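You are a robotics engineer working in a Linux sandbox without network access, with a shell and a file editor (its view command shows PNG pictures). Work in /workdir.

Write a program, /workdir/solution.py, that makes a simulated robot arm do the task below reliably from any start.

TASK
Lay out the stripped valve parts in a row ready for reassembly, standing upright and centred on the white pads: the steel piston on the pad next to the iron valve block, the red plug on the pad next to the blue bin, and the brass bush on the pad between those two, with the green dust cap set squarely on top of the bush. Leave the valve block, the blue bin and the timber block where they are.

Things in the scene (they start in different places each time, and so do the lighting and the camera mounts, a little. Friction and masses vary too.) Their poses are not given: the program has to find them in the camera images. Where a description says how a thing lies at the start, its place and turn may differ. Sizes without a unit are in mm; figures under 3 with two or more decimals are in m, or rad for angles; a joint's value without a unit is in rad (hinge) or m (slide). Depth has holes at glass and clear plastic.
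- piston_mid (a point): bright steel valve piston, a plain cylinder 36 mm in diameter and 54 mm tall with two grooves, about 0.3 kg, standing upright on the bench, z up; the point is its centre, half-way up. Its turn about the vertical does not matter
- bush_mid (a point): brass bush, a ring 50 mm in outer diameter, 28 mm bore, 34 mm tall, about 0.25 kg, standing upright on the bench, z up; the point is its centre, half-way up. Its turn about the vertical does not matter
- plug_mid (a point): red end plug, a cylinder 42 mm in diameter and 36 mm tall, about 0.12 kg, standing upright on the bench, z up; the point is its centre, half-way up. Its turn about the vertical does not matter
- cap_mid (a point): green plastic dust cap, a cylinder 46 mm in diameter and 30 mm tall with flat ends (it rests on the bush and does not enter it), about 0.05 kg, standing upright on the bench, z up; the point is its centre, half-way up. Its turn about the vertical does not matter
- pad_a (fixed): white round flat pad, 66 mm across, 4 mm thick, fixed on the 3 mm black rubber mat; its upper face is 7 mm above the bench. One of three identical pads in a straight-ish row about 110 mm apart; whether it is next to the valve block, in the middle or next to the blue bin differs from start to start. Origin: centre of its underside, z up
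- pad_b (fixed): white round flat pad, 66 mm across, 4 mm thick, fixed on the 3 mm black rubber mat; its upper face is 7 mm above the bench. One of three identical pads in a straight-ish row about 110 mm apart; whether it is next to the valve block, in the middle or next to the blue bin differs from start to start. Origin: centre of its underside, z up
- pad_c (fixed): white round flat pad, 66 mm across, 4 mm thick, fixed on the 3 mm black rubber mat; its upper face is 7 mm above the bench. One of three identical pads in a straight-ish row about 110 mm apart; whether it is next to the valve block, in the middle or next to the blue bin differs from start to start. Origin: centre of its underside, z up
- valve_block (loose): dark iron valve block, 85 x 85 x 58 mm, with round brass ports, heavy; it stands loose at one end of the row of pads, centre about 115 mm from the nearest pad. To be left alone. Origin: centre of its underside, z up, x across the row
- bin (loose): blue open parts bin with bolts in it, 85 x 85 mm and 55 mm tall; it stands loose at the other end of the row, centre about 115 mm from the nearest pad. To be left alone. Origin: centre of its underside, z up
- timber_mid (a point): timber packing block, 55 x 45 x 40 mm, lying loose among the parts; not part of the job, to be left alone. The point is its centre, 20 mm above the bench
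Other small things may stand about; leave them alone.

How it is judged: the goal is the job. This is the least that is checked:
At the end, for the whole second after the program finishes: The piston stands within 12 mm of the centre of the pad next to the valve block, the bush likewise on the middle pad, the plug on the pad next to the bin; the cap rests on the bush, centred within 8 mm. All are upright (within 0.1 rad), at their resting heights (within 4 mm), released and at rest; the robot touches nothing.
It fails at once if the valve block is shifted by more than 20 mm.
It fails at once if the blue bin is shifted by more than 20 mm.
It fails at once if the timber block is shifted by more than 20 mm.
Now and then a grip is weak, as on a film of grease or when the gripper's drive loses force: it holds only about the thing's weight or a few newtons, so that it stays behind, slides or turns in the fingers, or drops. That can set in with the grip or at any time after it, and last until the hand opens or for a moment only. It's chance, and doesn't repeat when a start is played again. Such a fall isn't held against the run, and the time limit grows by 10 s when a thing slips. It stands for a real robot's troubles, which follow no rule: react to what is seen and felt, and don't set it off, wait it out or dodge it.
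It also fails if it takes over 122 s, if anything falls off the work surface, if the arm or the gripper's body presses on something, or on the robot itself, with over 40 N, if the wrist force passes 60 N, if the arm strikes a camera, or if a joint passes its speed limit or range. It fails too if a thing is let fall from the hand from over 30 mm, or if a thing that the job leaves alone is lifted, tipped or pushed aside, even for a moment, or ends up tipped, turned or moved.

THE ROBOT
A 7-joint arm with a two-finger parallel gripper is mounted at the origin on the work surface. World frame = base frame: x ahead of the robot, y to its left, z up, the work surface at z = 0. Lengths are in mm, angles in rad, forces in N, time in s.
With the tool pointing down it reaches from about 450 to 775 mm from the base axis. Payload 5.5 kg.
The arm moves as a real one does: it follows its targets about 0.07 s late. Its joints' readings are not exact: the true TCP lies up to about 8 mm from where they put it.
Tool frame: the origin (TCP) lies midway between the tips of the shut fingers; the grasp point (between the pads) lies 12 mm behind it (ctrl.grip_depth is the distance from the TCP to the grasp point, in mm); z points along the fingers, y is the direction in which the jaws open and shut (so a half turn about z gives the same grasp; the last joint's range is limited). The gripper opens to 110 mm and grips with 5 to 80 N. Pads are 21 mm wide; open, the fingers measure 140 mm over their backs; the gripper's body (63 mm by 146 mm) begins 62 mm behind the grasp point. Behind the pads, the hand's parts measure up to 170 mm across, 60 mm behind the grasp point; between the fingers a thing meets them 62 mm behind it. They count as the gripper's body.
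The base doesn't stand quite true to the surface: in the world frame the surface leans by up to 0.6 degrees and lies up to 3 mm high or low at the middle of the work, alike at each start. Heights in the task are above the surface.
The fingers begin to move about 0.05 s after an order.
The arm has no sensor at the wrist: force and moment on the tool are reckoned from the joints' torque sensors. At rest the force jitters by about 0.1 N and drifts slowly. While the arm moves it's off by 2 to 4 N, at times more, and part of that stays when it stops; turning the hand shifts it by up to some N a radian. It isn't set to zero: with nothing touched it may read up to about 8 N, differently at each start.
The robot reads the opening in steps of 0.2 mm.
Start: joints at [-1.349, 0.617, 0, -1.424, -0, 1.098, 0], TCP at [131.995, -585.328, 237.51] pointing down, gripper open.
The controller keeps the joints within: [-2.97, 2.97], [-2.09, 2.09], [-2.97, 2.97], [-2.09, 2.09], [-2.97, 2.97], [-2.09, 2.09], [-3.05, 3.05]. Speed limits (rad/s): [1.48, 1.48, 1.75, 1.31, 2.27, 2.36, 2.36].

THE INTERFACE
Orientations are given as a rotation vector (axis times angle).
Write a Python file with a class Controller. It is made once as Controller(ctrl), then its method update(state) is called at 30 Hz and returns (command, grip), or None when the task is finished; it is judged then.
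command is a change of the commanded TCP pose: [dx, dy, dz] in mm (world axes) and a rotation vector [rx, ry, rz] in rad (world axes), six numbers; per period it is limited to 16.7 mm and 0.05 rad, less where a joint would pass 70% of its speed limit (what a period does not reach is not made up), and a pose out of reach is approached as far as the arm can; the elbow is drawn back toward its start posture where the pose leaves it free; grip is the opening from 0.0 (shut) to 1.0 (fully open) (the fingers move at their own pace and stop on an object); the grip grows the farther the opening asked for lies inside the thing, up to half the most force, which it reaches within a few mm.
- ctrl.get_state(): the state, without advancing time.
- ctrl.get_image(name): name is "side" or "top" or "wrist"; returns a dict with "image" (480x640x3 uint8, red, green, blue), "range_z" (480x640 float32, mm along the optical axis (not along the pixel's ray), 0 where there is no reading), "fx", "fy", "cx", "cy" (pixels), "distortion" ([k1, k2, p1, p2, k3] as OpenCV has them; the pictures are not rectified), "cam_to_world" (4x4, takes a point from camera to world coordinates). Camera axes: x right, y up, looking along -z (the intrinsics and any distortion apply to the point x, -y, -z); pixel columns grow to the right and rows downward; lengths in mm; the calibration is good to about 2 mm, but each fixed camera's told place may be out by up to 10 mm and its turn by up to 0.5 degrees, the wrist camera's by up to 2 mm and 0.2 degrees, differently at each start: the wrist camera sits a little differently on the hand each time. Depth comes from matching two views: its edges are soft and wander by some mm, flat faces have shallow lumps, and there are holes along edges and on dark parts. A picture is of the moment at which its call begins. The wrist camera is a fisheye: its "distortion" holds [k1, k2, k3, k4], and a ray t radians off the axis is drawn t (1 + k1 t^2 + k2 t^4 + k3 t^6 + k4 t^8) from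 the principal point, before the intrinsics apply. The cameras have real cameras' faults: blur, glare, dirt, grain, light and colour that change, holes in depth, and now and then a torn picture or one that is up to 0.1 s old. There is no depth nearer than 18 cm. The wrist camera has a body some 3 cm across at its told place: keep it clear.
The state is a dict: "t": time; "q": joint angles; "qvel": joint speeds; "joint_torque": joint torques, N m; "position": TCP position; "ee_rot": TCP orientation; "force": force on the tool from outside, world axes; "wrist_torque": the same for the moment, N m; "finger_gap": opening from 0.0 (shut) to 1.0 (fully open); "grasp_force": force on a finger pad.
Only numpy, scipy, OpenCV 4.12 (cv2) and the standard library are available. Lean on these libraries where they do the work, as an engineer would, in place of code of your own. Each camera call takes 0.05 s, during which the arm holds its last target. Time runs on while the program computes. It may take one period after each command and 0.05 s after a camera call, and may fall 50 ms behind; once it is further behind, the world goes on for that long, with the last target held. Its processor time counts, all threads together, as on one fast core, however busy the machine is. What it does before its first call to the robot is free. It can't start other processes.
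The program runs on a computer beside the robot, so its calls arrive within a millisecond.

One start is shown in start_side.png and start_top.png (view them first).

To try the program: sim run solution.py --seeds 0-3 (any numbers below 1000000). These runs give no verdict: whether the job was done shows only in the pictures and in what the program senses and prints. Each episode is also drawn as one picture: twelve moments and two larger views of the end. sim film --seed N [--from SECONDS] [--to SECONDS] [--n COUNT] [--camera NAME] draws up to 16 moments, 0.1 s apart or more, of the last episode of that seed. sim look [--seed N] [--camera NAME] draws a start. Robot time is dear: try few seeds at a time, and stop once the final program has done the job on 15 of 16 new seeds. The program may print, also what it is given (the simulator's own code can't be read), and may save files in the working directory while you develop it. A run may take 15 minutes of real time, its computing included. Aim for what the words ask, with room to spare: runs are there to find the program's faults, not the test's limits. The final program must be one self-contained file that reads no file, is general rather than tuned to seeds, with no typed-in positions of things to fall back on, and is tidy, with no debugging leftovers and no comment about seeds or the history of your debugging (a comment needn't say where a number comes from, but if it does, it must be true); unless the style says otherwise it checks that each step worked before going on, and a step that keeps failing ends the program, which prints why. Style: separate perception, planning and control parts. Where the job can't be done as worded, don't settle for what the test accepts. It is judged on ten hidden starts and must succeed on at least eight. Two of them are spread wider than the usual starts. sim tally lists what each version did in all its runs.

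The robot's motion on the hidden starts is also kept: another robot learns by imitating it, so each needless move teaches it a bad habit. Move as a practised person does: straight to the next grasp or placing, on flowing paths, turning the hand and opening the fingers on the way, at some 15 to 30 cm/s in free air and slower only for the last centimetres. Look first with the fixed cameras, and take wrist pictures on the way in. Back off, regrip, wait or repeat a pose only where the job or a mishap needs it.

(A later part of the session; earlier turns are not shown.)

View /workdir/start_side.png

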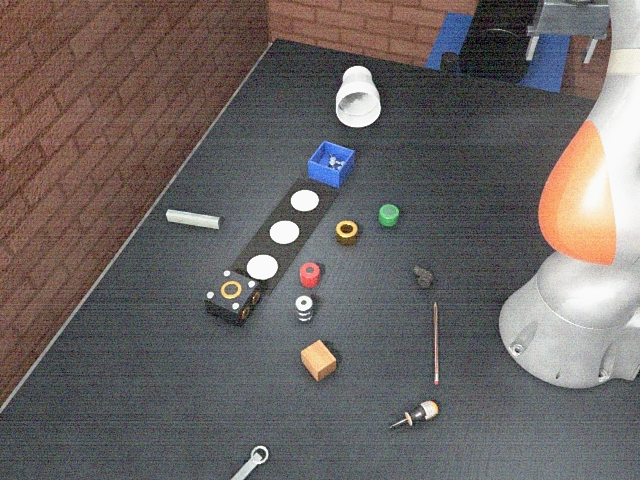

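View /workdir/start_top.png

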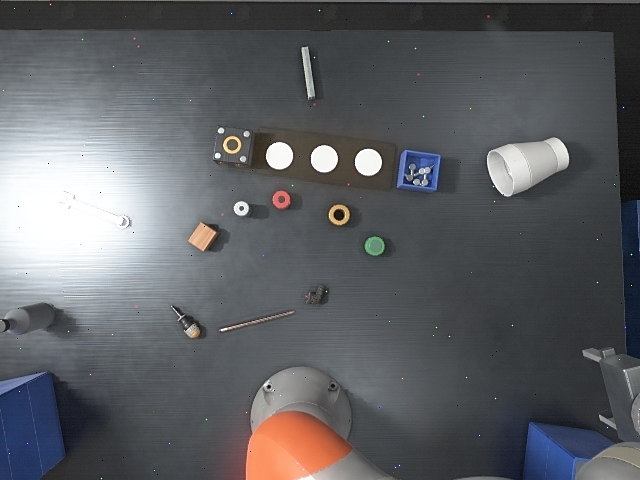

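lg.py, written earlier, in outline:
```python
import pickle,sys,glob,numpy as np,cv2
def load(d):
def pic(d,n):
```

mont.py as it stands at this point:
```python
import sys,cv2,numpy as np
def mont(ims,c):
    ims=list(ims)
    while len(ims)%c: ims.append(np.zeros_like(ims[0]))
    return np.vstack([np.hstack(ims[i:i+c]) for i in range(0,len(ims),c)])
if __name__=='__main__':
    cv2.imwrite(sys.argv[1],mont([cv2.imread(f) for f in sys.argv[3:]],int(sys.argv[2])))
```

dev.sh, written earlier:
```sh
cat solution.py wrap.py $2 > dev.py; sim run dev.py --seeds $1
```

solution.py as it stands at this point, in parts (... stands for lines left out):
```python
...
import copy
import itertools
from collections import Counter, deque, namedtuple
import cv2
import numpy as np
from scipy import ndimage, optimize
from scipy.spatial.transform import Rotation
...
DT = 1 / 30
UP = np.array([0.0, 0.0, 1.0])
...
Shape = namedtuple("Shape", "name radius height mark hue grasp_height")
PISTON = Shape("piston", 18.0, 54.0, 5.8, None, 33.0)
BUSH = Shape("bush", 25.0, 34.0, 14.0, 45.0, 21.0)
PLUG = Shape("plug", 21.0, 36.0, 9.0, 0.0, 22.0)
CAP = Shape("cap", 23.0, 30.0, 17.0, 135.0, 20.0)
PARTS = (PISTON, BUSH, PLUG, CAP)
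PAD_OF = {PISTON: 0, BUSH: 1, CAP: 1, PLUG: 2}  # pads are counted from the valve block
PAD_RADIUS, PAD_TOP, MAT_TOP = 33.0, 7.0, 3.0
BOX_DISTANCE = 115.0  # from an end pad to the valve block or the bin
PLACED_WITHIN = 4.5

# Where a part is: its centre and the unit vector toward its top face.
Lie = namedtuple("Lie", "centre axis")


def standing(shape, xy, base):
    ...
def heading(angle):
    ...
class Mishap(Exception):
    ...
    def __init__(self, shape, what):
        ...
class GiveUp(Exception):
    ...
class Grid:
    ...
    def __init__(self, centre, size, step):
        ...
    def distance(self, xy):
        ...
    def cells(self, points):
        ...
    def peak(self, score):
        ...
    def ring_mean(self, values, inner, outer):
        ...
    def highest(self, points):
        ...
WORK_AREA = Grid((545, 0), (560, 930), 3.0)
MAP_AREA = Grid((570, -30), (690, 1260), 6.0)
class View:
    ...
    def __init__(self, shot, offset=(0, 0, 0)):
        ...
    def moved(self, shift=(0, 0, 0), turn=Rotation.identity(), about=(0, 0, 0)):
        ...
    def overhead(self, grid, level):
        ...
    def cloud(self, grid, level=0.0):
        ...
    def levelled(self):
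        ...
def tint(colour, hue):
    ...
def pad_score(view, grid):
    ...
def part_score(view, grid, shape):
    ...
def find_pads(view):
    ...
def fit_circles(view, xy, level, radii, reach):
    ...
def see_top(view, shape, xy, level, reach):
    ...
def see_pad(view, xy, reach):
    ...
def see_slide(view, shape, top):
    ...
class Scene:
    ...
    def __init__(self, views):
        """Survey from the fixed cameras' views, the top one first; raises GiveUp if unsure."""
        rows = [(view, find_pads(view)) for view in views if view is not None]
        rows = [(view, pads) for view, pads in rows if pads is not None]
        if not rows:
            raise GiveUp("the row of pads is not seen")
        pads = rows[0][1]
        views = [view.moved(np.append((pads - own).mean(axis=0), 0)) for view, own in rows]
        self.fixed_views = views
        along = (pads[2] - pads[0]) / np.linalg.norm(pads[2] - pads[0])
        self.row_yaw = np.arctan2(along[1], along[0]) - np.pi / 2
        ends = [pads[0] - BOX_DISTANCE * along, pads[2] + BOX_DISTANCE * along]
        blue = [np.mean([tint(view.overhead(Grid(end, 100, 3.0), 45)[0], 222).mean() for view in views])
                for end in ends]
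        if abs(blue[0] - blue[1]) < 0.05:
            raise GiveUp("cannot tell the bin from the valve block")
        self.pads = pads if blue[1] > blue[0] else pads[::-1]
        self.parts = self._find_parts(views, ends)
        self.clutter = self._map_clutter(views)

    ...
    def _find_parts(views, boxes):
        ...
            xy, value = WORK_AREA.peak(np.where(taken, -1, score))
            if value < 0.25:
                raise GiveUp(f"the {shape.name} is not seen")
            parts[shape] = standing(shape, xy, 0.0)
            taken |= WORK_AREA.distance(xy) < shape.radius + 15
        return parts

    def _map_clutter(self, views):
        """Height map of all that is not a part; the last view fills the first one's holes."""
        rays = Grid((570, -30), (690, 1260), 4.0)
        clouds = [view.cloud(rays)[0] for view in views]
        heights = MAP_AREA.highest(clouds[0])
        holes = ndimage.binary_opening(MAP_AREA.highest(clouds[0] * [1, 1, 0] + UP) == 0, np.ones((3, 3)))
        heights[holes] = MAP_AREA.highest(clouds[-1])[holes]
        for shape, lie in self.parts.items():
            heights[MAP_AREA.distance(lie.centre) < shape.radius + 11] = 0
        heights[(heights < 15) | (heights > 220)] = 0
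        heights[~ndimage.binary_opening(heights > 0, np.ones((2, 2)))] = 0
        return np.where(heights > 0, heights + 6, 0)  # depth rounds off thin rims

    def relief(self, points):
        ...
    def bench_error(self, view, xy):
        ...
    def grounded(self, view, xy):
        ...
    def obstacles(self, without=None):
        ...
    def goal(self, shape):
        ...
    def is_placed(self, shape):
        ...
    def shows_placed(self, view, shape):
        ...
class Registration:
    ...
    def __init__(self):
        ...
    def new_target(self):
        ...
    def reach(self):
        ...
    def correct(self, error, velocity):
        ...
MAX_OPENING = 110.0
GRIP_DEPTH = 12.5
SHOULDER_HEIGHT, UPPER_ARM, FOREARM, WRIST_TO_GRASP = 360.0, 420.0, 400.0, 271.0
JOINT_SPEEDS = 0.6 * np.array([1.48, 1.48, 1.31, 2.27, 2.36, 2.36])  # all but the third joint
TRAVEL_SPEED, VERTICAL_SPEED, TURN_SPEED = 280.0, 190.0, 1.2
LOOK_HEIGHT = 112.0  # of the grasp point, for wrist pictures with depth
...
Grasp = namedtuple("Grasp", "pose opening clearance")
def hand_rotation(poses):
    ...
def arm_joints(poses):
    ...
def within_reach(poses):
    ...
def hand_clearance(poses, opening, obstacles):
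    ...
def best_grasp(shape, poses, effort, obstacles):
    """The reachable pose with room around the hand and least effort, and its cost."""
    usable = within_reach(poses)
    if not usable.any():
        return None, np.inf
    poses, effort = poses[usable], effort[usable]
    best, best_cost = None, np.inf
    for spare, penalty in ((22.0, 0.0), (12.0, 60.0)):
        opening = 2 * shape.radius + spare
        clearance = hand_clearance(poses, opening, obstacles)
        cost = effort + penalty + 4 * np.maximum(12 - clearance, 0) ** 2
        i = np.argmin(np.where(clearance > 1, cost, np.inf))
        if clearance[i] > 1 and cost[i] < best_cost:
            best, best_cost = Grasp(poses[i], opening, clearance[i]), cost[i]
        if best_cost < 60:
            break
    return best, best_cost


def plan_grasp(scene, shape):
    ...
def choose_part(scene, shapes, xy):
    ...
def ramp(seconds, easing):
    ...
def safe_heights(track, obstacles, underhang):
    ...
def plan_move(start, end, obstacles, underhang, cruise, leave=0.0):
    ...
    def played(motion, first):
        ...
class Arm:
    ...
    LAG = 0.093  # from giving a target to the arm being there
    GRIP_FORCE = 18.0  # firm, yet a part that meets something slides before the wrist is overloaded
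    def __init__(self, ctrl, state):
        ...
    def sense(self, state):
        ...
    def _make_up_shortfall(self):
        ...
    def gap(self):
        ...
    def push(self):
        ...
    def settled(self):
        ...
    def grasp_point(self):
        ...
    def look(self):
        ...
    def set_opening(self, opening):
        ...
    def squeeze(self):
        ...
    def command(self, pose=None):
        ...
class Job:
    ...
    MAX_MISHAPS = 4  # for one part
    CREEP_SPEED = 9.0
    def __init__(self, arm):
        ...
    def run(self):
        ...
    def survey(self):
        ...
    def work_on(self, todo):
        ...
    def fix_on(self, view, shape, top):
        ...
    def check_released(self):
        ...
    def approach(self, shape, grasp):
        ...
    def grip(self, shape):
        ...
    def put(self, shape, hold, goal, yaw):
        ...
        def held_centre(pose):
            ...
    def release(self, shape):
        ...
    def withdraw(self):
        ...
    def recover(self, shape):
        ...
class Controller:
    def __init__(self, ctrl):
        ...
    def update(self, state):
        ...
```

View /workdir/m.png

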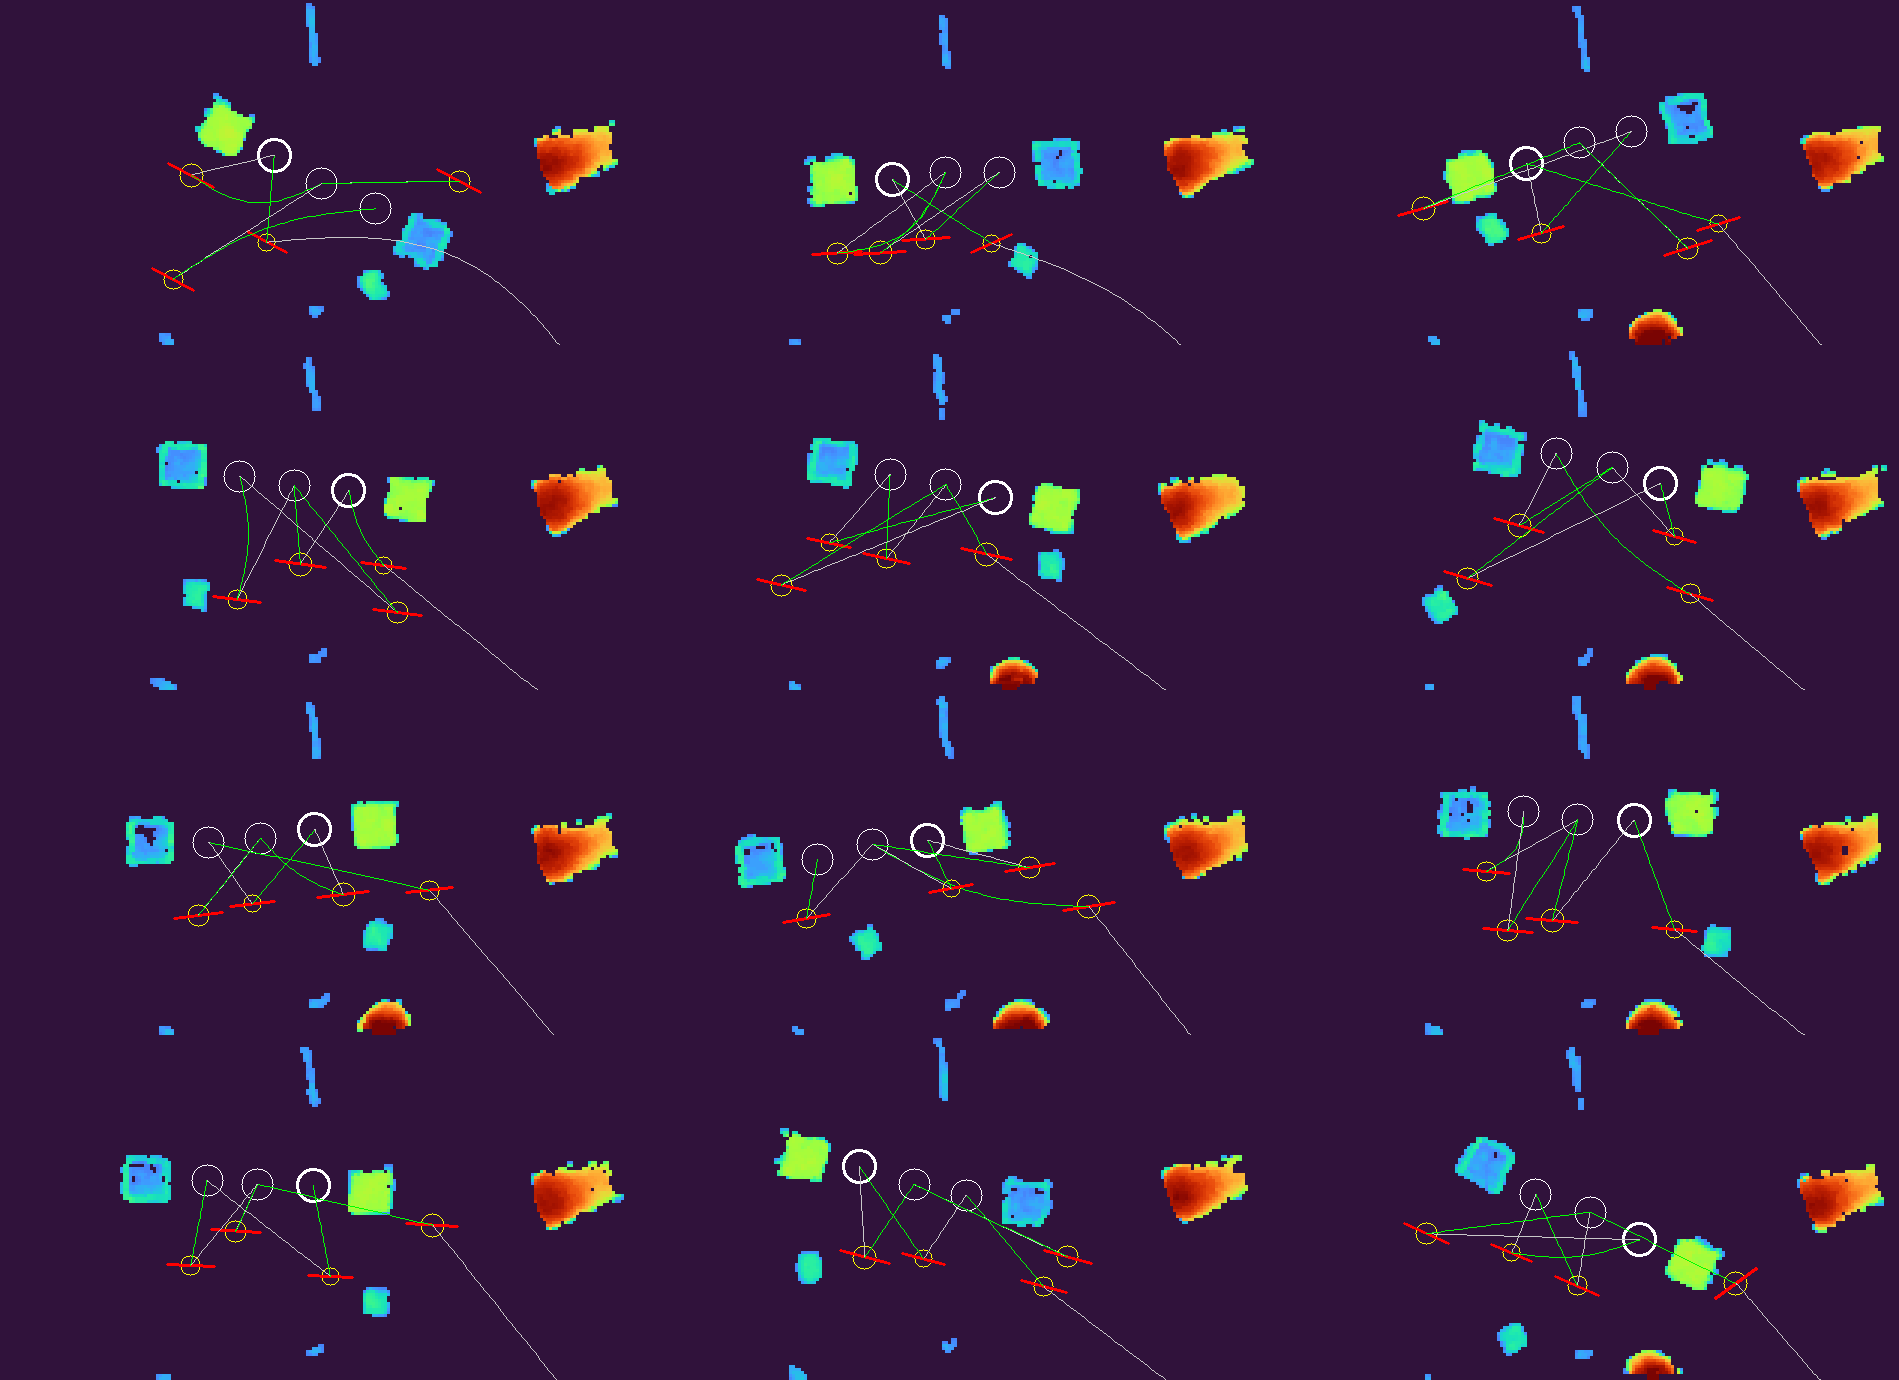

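```bash
cd /workdir; python3 - <<'E'
s=open('solution.py').read()
s=s.replace("self.clutter = self._map_clutter(views)","self.clutter = self._map_clutter(views, ends)")
s=s.replace("def _map_clutter(self, views):","def _map_clutter(self, views, boxes):")
s=s.replace("""        return np.where(heights > 0, heights + 6, 0)  # depth rounds off thin rims
""","""        for box in boxes:  # depth rounds off the bin's thin rim
            distance = MAP_AREA.distance(box)
            heights[(distance < 40) | ((distance < 64) & (heights > 0))] = BOX_HEIGHT
        return np.where(heights > 0, heights + 4, 0)
""")
s=s.replace("BOX_DISTANCE = 115.0  # from an end pad to the valve block or the bin","BOX_DISTANCE, BOX_HEIGHT = 115.0, 58.0  # the valve block and the bin, beyond the end pads")
s=s.replace("4 * np.maximum(12 - clearance, 0) ** 2","1.5 * np.maximum(17 - clearance, 0) ** 2")
open('solution.py','w').write(s)
E
sh dev.sh 0-0; python3 lg.py
```

View /workdir/m.png

```text
seed 0: ran (23.52 s, 0.05 s of it while the program computed)
  peaks (forces smoothed over 0.04 s; joint_speed as a share of its limit): {'wrist_N': 16.71, 'joint_speed': 0.61}
  printed:
    logs/1799217545351_11686
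    22.0 s: cap: does not stand where it was put
    Stopped: no recovery yet
seed 0 drawn, picture: /workdir/pics/film_14_0.png
1 run
0.00 approach [ 132.1 -585.3  250. ] [-77.3   0. ] off [0. 0. 0.] cpu 456 (0, 'top') (1, 'side')
2.68 approach [441.  -54.1 112. ] [-35.4   0. ] off [0. 0. 0.] cpu 44 (2, 'wrist') ('fix_on', 17.3, 54.0, 32.0, [-30.7, 8.7], 0.14)
3.00 approach [436.3  23.8 110.5] [-30.6   0. ] off [0. 0. 0.] cpu 42 (3, 'wrist') ('fix_on', 17.3, 54.0, 32.0, [-15.0, -15.2], 0.14)
3.25 approach [433.1  62.5  89.3] [-28.3   0. ] off [-5.3 -5.3 -2. ] cpu 39 (4, 'wrist') ('fix_on', 17.3, 54.0, 32.0, [-5.2, -5.8], 0.6)
3.90 grip [432.6  68.8  33. ] [-27.9   0. ] off [-5.3 -5.3 -2. ] cpu 0
4.07 put [432.6  68.8  33.2] [-27.9   0. ] off [-5.3 -5.3 -2. ] cpu 44 (5, 'wrist') ('grip', 17.3, 54.0, 6, [0.3, 0.4], 0.52)
4.98 put [538.9  60.4  79.7] [-27.9   0. ] off [-5.2 -5.7 -1.3] cpu 34 (6, 'wrist') ('see_slide', 17.3, 100.7, 5, [-0.5, 0.0], 0.48) ('fix_on', 33.0, 7.0, 20.6, [-0.3, -0.4], 0.39)
5.37 put [598.5  55.7  74.3] [-27.9   0. ] off [-4.1 -6.6 -1.1] cpu 44 (7, 'wrist') ('see_slide', 17.3, 100.2, 5, [-0.2, -0.2], 0.52) ('fix_on', 33.0, 7.0, 10.0, [2.1, -1.7], 0.37)
6.18 release [604.4  55.3  39.3] [-27.9   0. ] off [-4.1 -6.6 -1.1] cpu 0
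6.28 approach [604.4  55.3  39.5] [-27.9   0. ] off [-4.1 -6.6 -1.1] cpu 10
6.72 approach [601.1  69.2 100.9] [-27.9   0. ] off [-4.1 -6.6 -1.1] cpu 50 (8, 'wrist') ('shows_placed', 33.0, 7.0, 20, [0.3, -0.6], 0.42) ('shows_placed', 17.3, 61.0, 9, [2.0, 1.5], 0.46)
7.23 approach [573.3 185.6 109. ] [-27.9   0. ] off [-1.2 -6.4 -1.5] cpu 37 (9, 'wrist') ('fix_on', 24.3, 34.0, 11.7, [3.1, -0.6], 0.33)
7.45 approach [566.4 214.4  89.3] [-27.9   0. ] off [-0.9 -6.5 -1.5] cpu 42 (10, 'wrist') ('fix_on', 24.3, 34.0, 10.0, [0.4, 0.1], 0.55)
8.10 grip [564.8 221.2  21. ] [-27.9   0. ] off [-0.9 -6.5 -1.5] cpu 0
8.27 put [564.8 221.2  21.2] [-27.9   0. ] off [-0.9 -6.5 -1.5] cpu 30 (11, 'wrist') ('grip', 24.3, 34.0, 6, [0.3, 0.6], 0.54)
9.55 put [522.3  17.1  68.1] [-27.9   0. ] off [-3.1 -7.  -1.1] cpu 46 (12, 'wrist') ('see_slide', 24.3, 81.1, 5, [0.2, 0.1], 0.46) ('fix_on', 33.0, 7.0, 10.1, [-2.4, 0.2], 0.51)
9.90 put [545.7 -36.   59.6] [-27.9   0. ] off [-3.1 -6.9 -1.1] cpu 39 (13, 'wrist') ('see_slide', 24.3, 79.5, 5, [0.2, 0.1], 0.48) ('fix_on', 33.0, 7.0, 10.0, [-0.1, 0.5], 0.3)
10.68 release [547.8 -40.3  27.7] [-27.9   0. ] off [-3.1 -6.9 -1.1] cpu 0
10.78 approach [547.8 -40.3  27.9] [-27.9   0. ] off [-3.1 -6.9 -1.1] cpu 10
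11.22 approach [548.2 -60.3  90.9] [-27.9   0. ] off [-3.1 -6.9 -1.1] cpu 57 (14, 'wrist') ('shows_placed', 33.0, 7.0, 20, [-0.1, 0.7], 0.46) ('shows_placed', 24.3, 41.0, 9, [1.0, -1.8], 0.48)
12.07 approach [ 551.7 -277.1  109. ] [-27.9   0. ] off [-3.1 -6.9 -1.1] cpu 43 (15, 'wrist') ('fix_on', 22.3, 30.0, 10.9, [-1.9, 0.0], 0.27)
12.28 approach [ 552.2 -307.1   89.3] [-27.9   0. ] off [-5.3 -7.3 -0.7] cpu 45 (16, 'wrist') ('fix_on', 22.3, 30.0, 10.9, [-2.3, -0.0], 0.32)
12.93 grip [ 552.3 -314.4   20. ] [-27.9   0. ] off [-5.3 -7.3 -0.7] cpu 1
13.13 put [ 552.3 -314.4   20.2] [-27.9   0. ] off [-5.3 -7.3 -0.7] cpu 51 (17, 'wrist') ('grip', 22.3, 30.0, 6, [0.9, -0.3], 0.28)
14.28 put [ 548.5 -104.4   88.6] [-27.9   0. ] off [-2.3 -7.6 -0.8] cpu 31 (18, 'wrist') ('see_slide', 22.3, 98.6, 5, [-0.1, -0.1], 0.28) ('fix_on', 24.3, 41.0, 11.7, [3.1, -2.9], 0.35)
14.60 put [547.5 -48.3  85.5] [-27.9   0. ] off [-2.3 -7.6 -0.8] cpu 26 (19, 'wrist') ('see_slide', 22.3, 98.5, 5, [0.0, 0.2], 0.3) ('fix_on', 24.3, 41.0, 10.5, [6.3, -10.5], 0.16)
15.45 release [547.3 -41.3  60.3] [-27.9   0. ] off [-2.3 -7.6 -0.8] cpu 0
15.55 approach [547.3 -41.3  60.5] [-27.9   0. ] off [-2.3 -7.6 -0.8] cpu 10
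16.08 approach [524.4  -5.4 112. ] [-27.9   0. ] off [-2.3 -7.6 -0.8] cpu 51 (20, 'wrist') ('shows_placed', 33.0, 7.0, 20, [-1.3, 2.0], 0.4) ('shows_placed', 22.3, 71.0, 9, [2.0, -1.0], 0.33)
17.10 approach [379.2 221.5 109. ] [-27.9   0. ] off [-1.6 -6.7 -2.1] cpu 44 (21, 'wrist') ('fix_on', 20.3, 36.0, 13.8, [0.3, 1.7], 0.44)
17.35 approach [359.7 252.   83.4] [-27.9   0. ] off [-2.1 -5.1 -2. ] cpu 43 (22, 'wrist') ('fix_on', 20.3, 36.0, 10.0, [-0.4, 2.2], 0.52)
17.97 grip [356.6 256.9  22. ] [-27.9   0. ] off [-2.1 -5.1 -2. ] cpu 0
18.13 put [356.6 256.9  22.2] [-27.9   0. ] off [-2.1 -5.1 -2. ] cpu 55 (23, 'wrist') ('grip', 20.3, 36.0, 6, [-0.4, -0.1], 0.45)
19.85 put [491.  -80.7 119.9] [-27.9   0. ] off [-4.3 -5.4 -0.8] cpu 44 (24, 'wrist') ('see_slide', 20.3, 134.0, 5, [0.3, 0.2], 0.44) ('fix_on', 33.0, 7.0, 10.0, [-2.5, 1.2], 0.34)
20.20 put [ 497.2 -142.5   91.4] [-27.9   0. ] off [-3.8 -7.4 -0.7] cpu 43 (25, 'wrist') ('see_slide', 20.3, 120.7, 5, [0.2, 0.2], 0.44) ('fix_on', 33.0, 7.0, 10.0, [0.7, -2.3], 0.33)
21.05 release [ 497.6 -147.5   29.3] [-27.9   0. ] off [-3.8 -7.4 -0.7] cpu 0
21.15 withdraw [ 497.6 -147.5   29.5] [-27.9   0. ] off [-3.8 -7.4 -0.7] cpu 0
22.02  [ 497.6 -147.5  132. ] [-27.9   0. ] off [-3.8 -7.4 -0.7] cpu 169 (26, 'wrist') ('shows_placed', 33.0, 7.0, 20, [0.1, 2.1], 0.38) ('shows_placed', 20.3, 43.0, 9, [0.7, -4.1], 0.4) ('shows_placed', 33.0, 7.0, 20, [-2.3, -0.1], 0.29) ('shows_placed', 22.3, 71.0, 9, [1.5, 0.9], 0.23) (27, 'wrist')
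```

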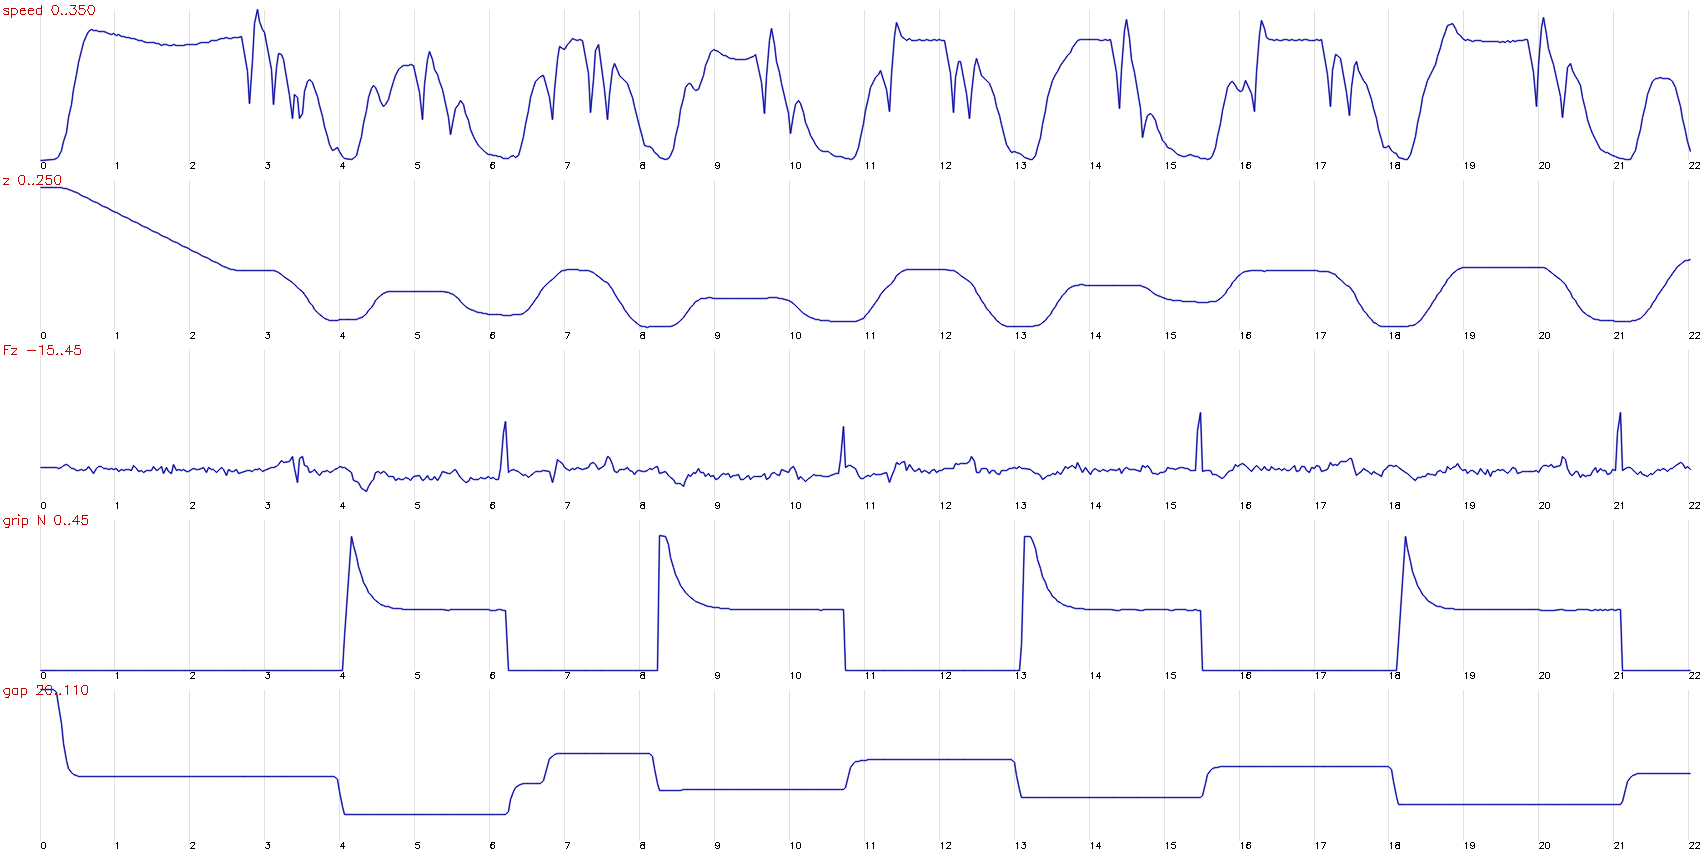

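```bash
cd /workdir; cat > t6.py <<'E'
from lg import *
from solution import *
from mont import mont
d=sorted(glob.glob('logs/*'))[-1];L=load(d)
for l in L:
    if l['step'] in('grip','release') or 19.7<l['st']['t']<20.6: print('%.2f'%l['st']['t'],l['step'],l['st']['position']-l['cmd'],l['r'][0][:3])
cv2.imwrite('m.png',mont([cv2.resize(pic(d,n)['image'][...,::-1],None,fx=.75,fy=.75) for n in (2,3,4,7,9,13,15,16,17,18,19,20,22,24,25,26)],4))
sc=pickle.load(open(d+'/scene.pkl','rb'))
for n,sh in((4,PISTON),(10,BUSH),(16,CAP),(22,PLUG)):
    s=pic(d,n);v=View(s,s['off']);c=fit_circles(v,sc['parts'][sh.name][0],sh.height,(sh.radius-.7,sh.mark),14)[0]
    g=Grid(c,60,.3);col=v.overhead(g,sh.height)[0];r=g.distance(c)
    print(sh.name,[(k,col[abs(r-k)<.5].mean(0).astype(int).tolist()) for k in range(2,28)])
E
python3 t6.py
```

View /workdir/m.png

```text
3.90 grip [-0.8  3.6 -2.4] [ 0.2 -0.8  0.6]
3.93 grip [-0.6  2.8 -2.2] [-0. -0. -0.]
3.97 grip [-0.4  1.9 -1.8] [-0. -0. -0.]
4.00 grip [-0.2  1.4 -1.5] [-0. -0. -0.]
4.03 grip [-0.1  1.2 -1.3] [-0. -0. -0.]
6.18 release [ 2.   0.7 -0.9] [ 0.  -0.   0.6]
6.22 release [ 2.2  0.7 -0.9] [-0.6 -0.2  0.1]
6.25 release [ 2.2  0.8 -0.8] [ 0. -0.  0.]
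8.10 grip [-0.5  3.6 -2.1] [ 0. -0. -0.]
8.13 grip [-0.3  2.6 -1.9] [ 0.1 -0.8  0.6]
8.17 grip [-0.1  1.8 -1.6] [ 0. -0. -0.]
8.20 grip [-0.   1.3 -1.3] [ 0. -0. -0.]
8.23 grip [ 0.1  0.9 -1. ] [ 0. -0. -0.]
10.68 release [ 0.6 -1.3 -0.6] [-0.   0.   0.6]
10.72 release [ 0.6 -1.3 -0.7] [-0.  0.  0.]
10.75 release [ 0.7 -1.3 -0.6] [-0.  0.  0.]
12.93 grip [-0.  -3.8 -0.8] [0.  1.1 0.3]
12.97 grip [ 0.  -3.2 -1. ] [-0. -0.  0.]
13.00 grip [ 0.1 -2.6 -1. ] [-0.   0.8  0.3]
13.03 grip [ 0.1 -2.1 -0.8] [-0. -0.  0.]
13.07 grip [ 0.2 -1.6 -0.7] [-0. -0.  0.]
13.10 grip [ 0.2 -1.3 -0.5] [-0. -0.  0.]
15.45 release [ 0.2  1.7 -0.4] [ 0.  -0.   0.6]
15.48 release [ 0.3  1.7 -0.4] [ 0. -0. -0.]
15.52 release [ 0.3  1.7 -0.4] [ 0. -0. -0.]
17.97 grip [-1.7  3.  -2.4] [-0.  0. -0.]
18.00 grip [-1.1  2.1 -2.1] [ 0.3 -0.6  0.6]
18.03 grip [-0.7  1.5 -1.8] [-0.  0. -0.]
18.07 grip [-0.5  1.1 -1.4] [-0.  0. -0.]
18.10 grip [-0.3  0.9 -1.1] [-0.  0. -0.]
19.72 put [-4.6 26.6 -0.9] [ 1.5 -9.2  0. ]
19.75 put [-4.3 26.7 -0.9] [ 1.4 -9.3  0. ]
19.78 put [-4.1 26.8 -0.9] [ 1.3 -9.3  0. ]
19.82 put [-3.8 26.8 -0.9] [ 1.2 -9.3  0. ]
19.85 put [-3.2 26.9 -1. ] [ 0.8 -9.4  0.1]
19.93 put [-1.7 19.5 -0.8] [ 0.6 -9.4 -0.2]
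19.97 put [-1.9 24.5 -0.1] [  1.  -13.8  -0.5]
20.00 put [-1.8 26.   1.2] [ 0.6 -8.7 -1.4]
20.03 put [-1.6 23.8  3.2] [ 0.6 -8.1 -2.2]
20.07 put [-1.2 20.   5.5] [ 0.5 -7.3 -3.1]
20.10 put [-1.  16.8  7.9] [ 0.5 -6.4 -3.9]
20.13 put [-0.9 13.8 10.3] [ 0.4 -5.4 -4.7]
20.17 put [-0.7 10.9 12.5] [ 0.3 -4.3 -5.4]
20.20 put [-0.7  8.3 14.3] [ 0.3 -3.6 -5.9]
20.28 put [-0.8  2.3 11.7] [ 0.3 -2.7 -6.2]
20.32 put [-0.5  2.5 15.1] [ 0.3 -2.  -8.9]
20.35 put [-0.1  1.2 16.6] [ 0.1 -1.1 -6.3]
20.38 put [ 0.2 -0.8 16.2] [ 0.1 -0.5 -6.3]
20.42 put [ 0.3 -2.3 15.2] [ 0.  -0.2 -6.3]
20.45 put [ 0.2 -3.3 14.5] [ 0.  -0.1 -6.2]
20.48 put [ 0.2 -3.8 13.1] [ 0.  -0.1 -5. ]
20.52 put [ 0.2 -4.  10.8] [ 0. -0. -4.]
20.55 put [ 0.1 -4.   8.2] [ 0.  -0.  -3.2]
20.58 put [ 0.  -3.9  5.9] [ 0.  -0.  -2.6]
21.05 release [ 0.2 -1.  -1.3] [ 0.  -0.   0.6]
21.08 release [ 0.3 -1.  -1.4] [ 0. -0.  0.]
21.12 release [ 0.3 -1.  -1.3] [ 0. -0.  0.]
piston [(2, [76, 77, 75]), (3, [76, 78, 77]), (4, [86, 87, 88]), (5, [123, 125, 126]), (6, [163, 165, 166]), (7, [181, 183, 184]), (8, [187, 188, 189]), (9, [187, 188, 189]), (10, [187, 188, 189]), (11, [187, 188, 189]), (12, [187, 188, 188]), (13, [187, 188, 188]), (14, [186, 187, 187]), (15, [183, 184, 183]), (16, [174, 174, 173]), (17, [147, 146, 145]), (18, [102, 101, 102]), (19, [76, 76, 78]), (20, [70, 72, 75]), (21, [69, 72, 75]), (22, [69, 72, 75]), (23, [69, 72, 75]), (24, [69, 72, 76]), (25, [69, 73, 76]), (26, [70, 74, 77]), (27, [70, 74, 78])]
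bush [(2, [38, 27, 9]), (3, [37, 27, 9]), (4, [37, 27, 9]), (5, [40, 29, 10]), (6, [42, 31, 11]), (7, [45, 33, 13]), (8, [49, 35, 14]), (9, [53, 37, 15]), (10, [56, 40, 16]), (11, [62, 43, 17]), (12, [80, 58, 23]), (13, [129, 106, 55]), (14, [182, 167, 106]), (15, [194, 191, 134]), (16, [195, 194, 148]), (17, [195, 194, 156]), (18, [194, 194, 156]), (19, [194, 194, 155]), (20, [194, 194, 153]), (21, [195, 194, 150]), (22, [195, 193, 143]), (23, [194, 189, 133]), (24, [188, 174, 121]), (25, [155, 137, 99]), (26, [115, 102, 83]), (27, [98, 92, 84])]
cap [(2, [171, 193, 185]), (3, [171, 193, 185]), (4, [171, 193, 185]), (5, [171, 193, 185]), (6, [172, 193, 185]), (7, [172, 193, 185]), (8, [172, 193, 185]), (9, [173, 193, 185]), (10, [173, 193, 186]), (11, [173, 193, 186]), (12, [173, 194, 186]), (13, [172, 194, 185]), (14, [171, 194, 184]), (15, [169, 194, 182]), (16, [167, 194, 181]), (17, [168, 194, 181]), (18, [171, 194, 183]), (19, [173, 194, 183]), (20, [171, 194, 181]), (21, [166, 194, 176]), (22, [157, 190, 166]), (23, [144, 177, 153]), (24, [133, 160, 142]), (25, [130, 150, 139]), (26, [130, 146, 139]), (27, [131, 144, 139])]
plug [(2, [74, 75, 72]), (3, [74, 75, 72]), (4, [74, 75, 73]), (5, [74, 74, 72]), (6, [79, 72, 70]), (7, [99, 72, 70]), (8, [142, 79, 77]), (9, [177, 86, 84]), (10, [191, 88, 86]), (11, [194, 91, 88]), (12, [194, 93, 90]), (13, [194, 94, 91]), (14, [194, 94, 92]), (15, [194, 95, 92]), (16, [194, 95, 93]), (17, [194, 96, 93]), (18, [194, 95, 93]), (19, [190, 91, 90]), (20, [175, 84, 84]), (21, [142, 75, 76]), (22, [109, 69, 71]), (23, [92, 69, 72]), (24, [87, 72, 75]), (25, [85, 73, 76]), (26, [83, 73, 76]), (27, [83, 74, 77])]
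```

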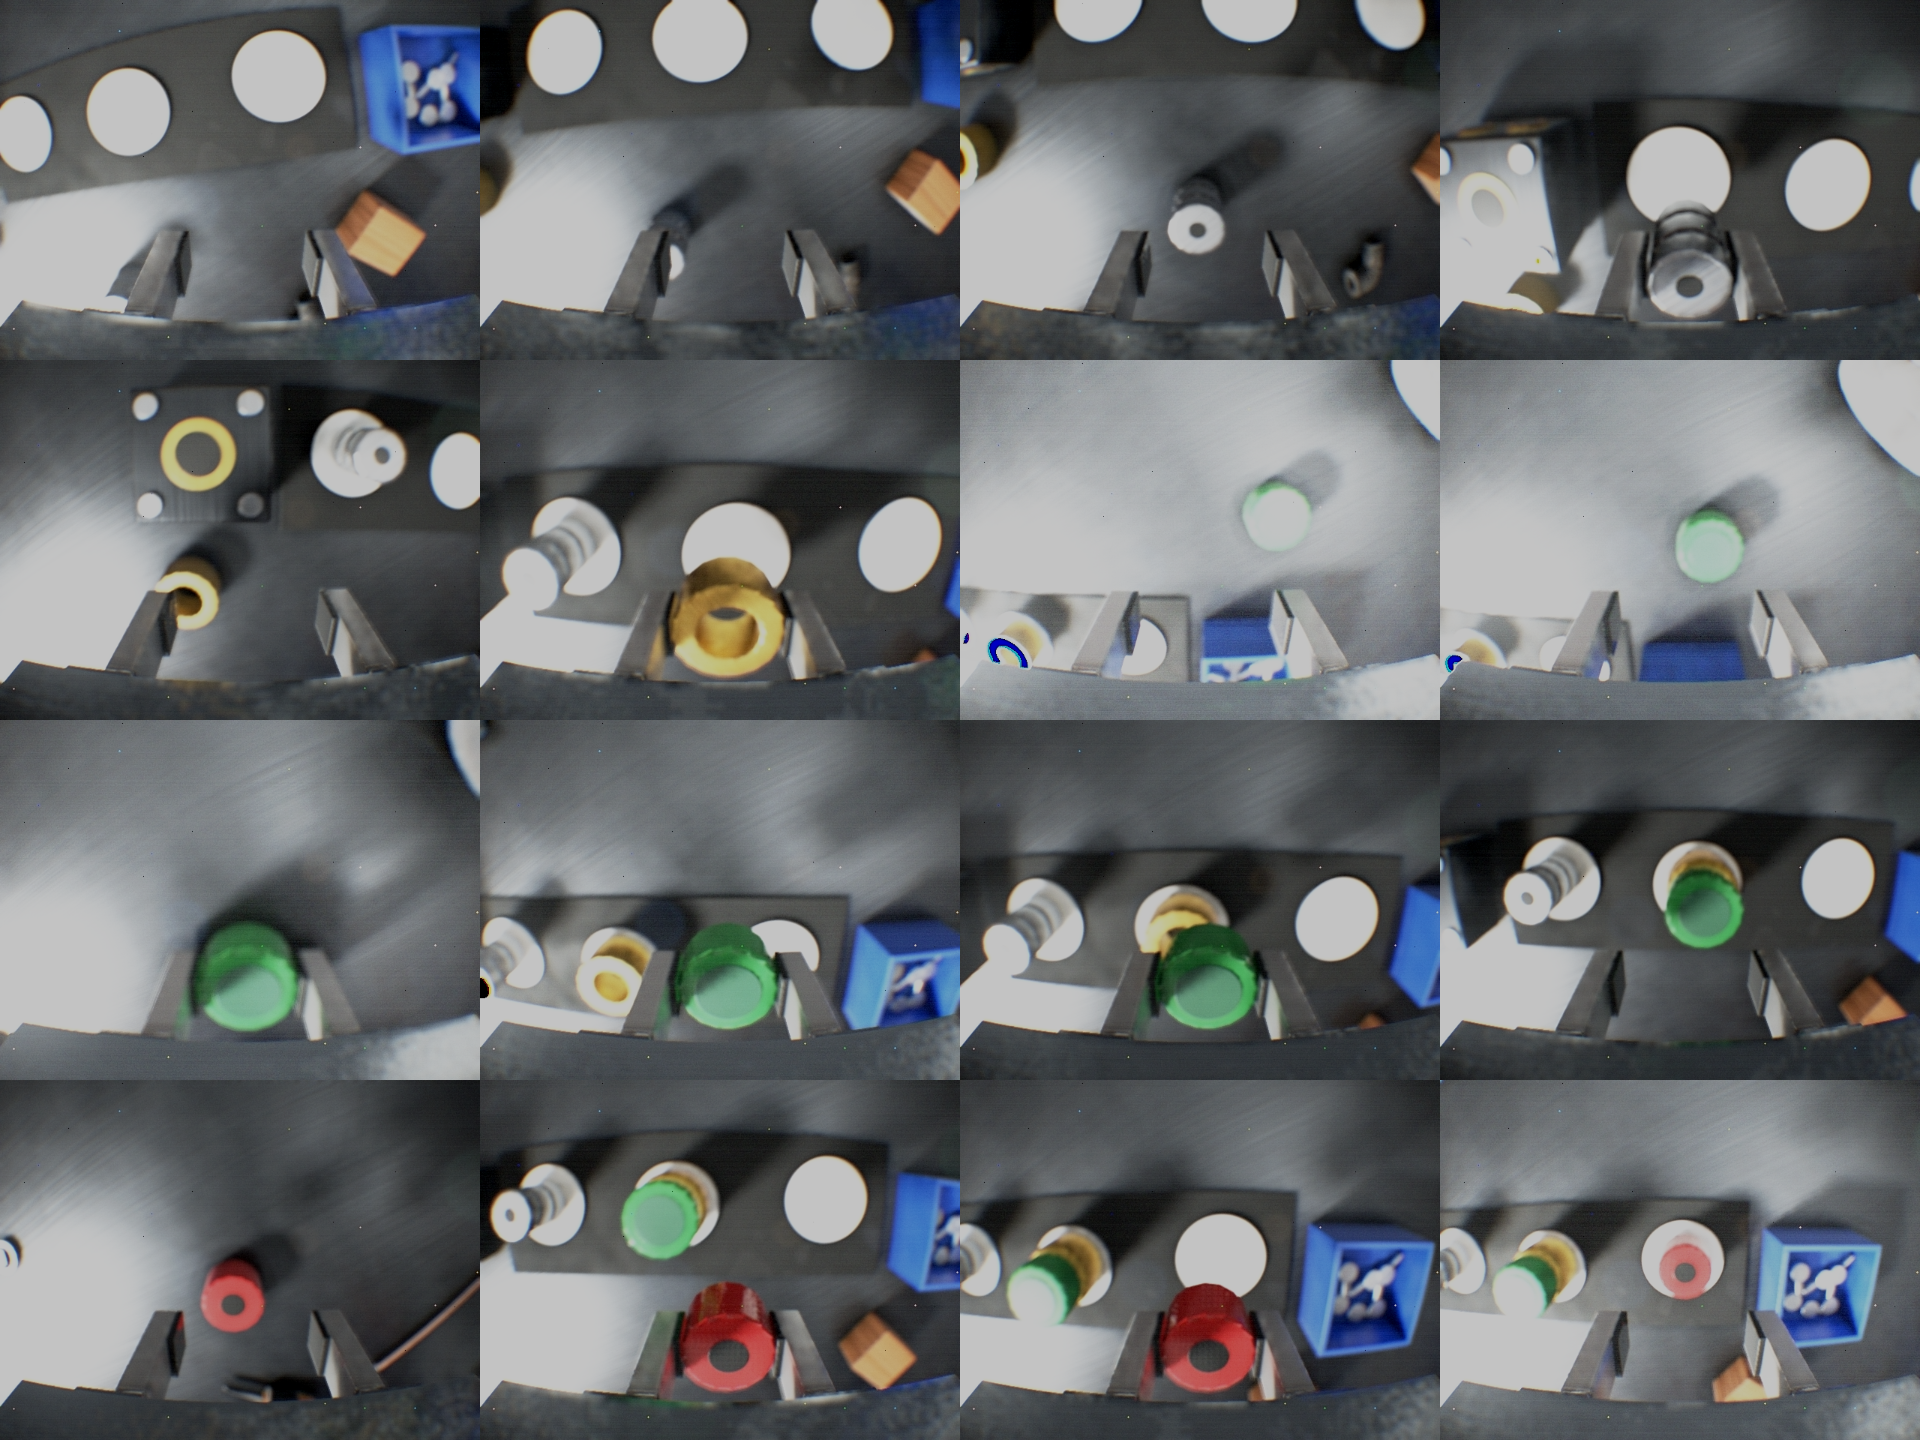

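```bash
cd /workdir; cat > t7.py <<'E'
import pickle,numpy as np
from scipy.optimize import least_squares
log,pics=pickle.load(open('data/exp.pkl','rb'))
# true update times are not logged before a picture: take the command as given one period before the next state
t=np.array([l[0]['t'] for l in log]);p=np.array([l[0]['position'] for l in log]);c=np.array([l[1] for l in log])
for mode in ('ramp1','ramp2','step1'):
  def sim(x):
    tau,dl=x;m=p[0].copy();m2=m.copy();out=[m.copy()];prev=p[0]
    for k in range(len(t)-1):
        T=t[k+1]-t[k];n=int(round(T*120))
        for j in range(n):
            s=np.clip((j+.5)/120-(T-1/30),0,None)*30
            g=prev+(c[k]-prev)*(s if mode!='step1' else s>0)
            m+=(g-m)*(1-np.exp(-1/120/tau)); m2+=(m-m2)*(1-np.exp(-1/120/max(dl,1e-4)))
        prev=c[k];out.append((m if mode=='ramp1' else m2).copy())
    return (np.array(out)-p).ravel()
  r=least_squares(sim,[.05,.02],diff_step=1e-2);e=np.linalg.norm(sim(r.x).reshape(-1,3),axis=1);print(mode,r.x,np.percentile(e,[50,90,99,100]))
E
python3 t7.py
```

```text
ramp1 [0.06183921 0.02      ] [0.29756386 0.9691978  1.95729684 3.14011005]
ramp2 [0.03258674 0.03258625] [0.18739388 0.63725965 1.31574733 2.17282781]
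step1 [0.04111818 0.04111845] [0.26657983 0.89822517 1.60523765 2.59482946]
```

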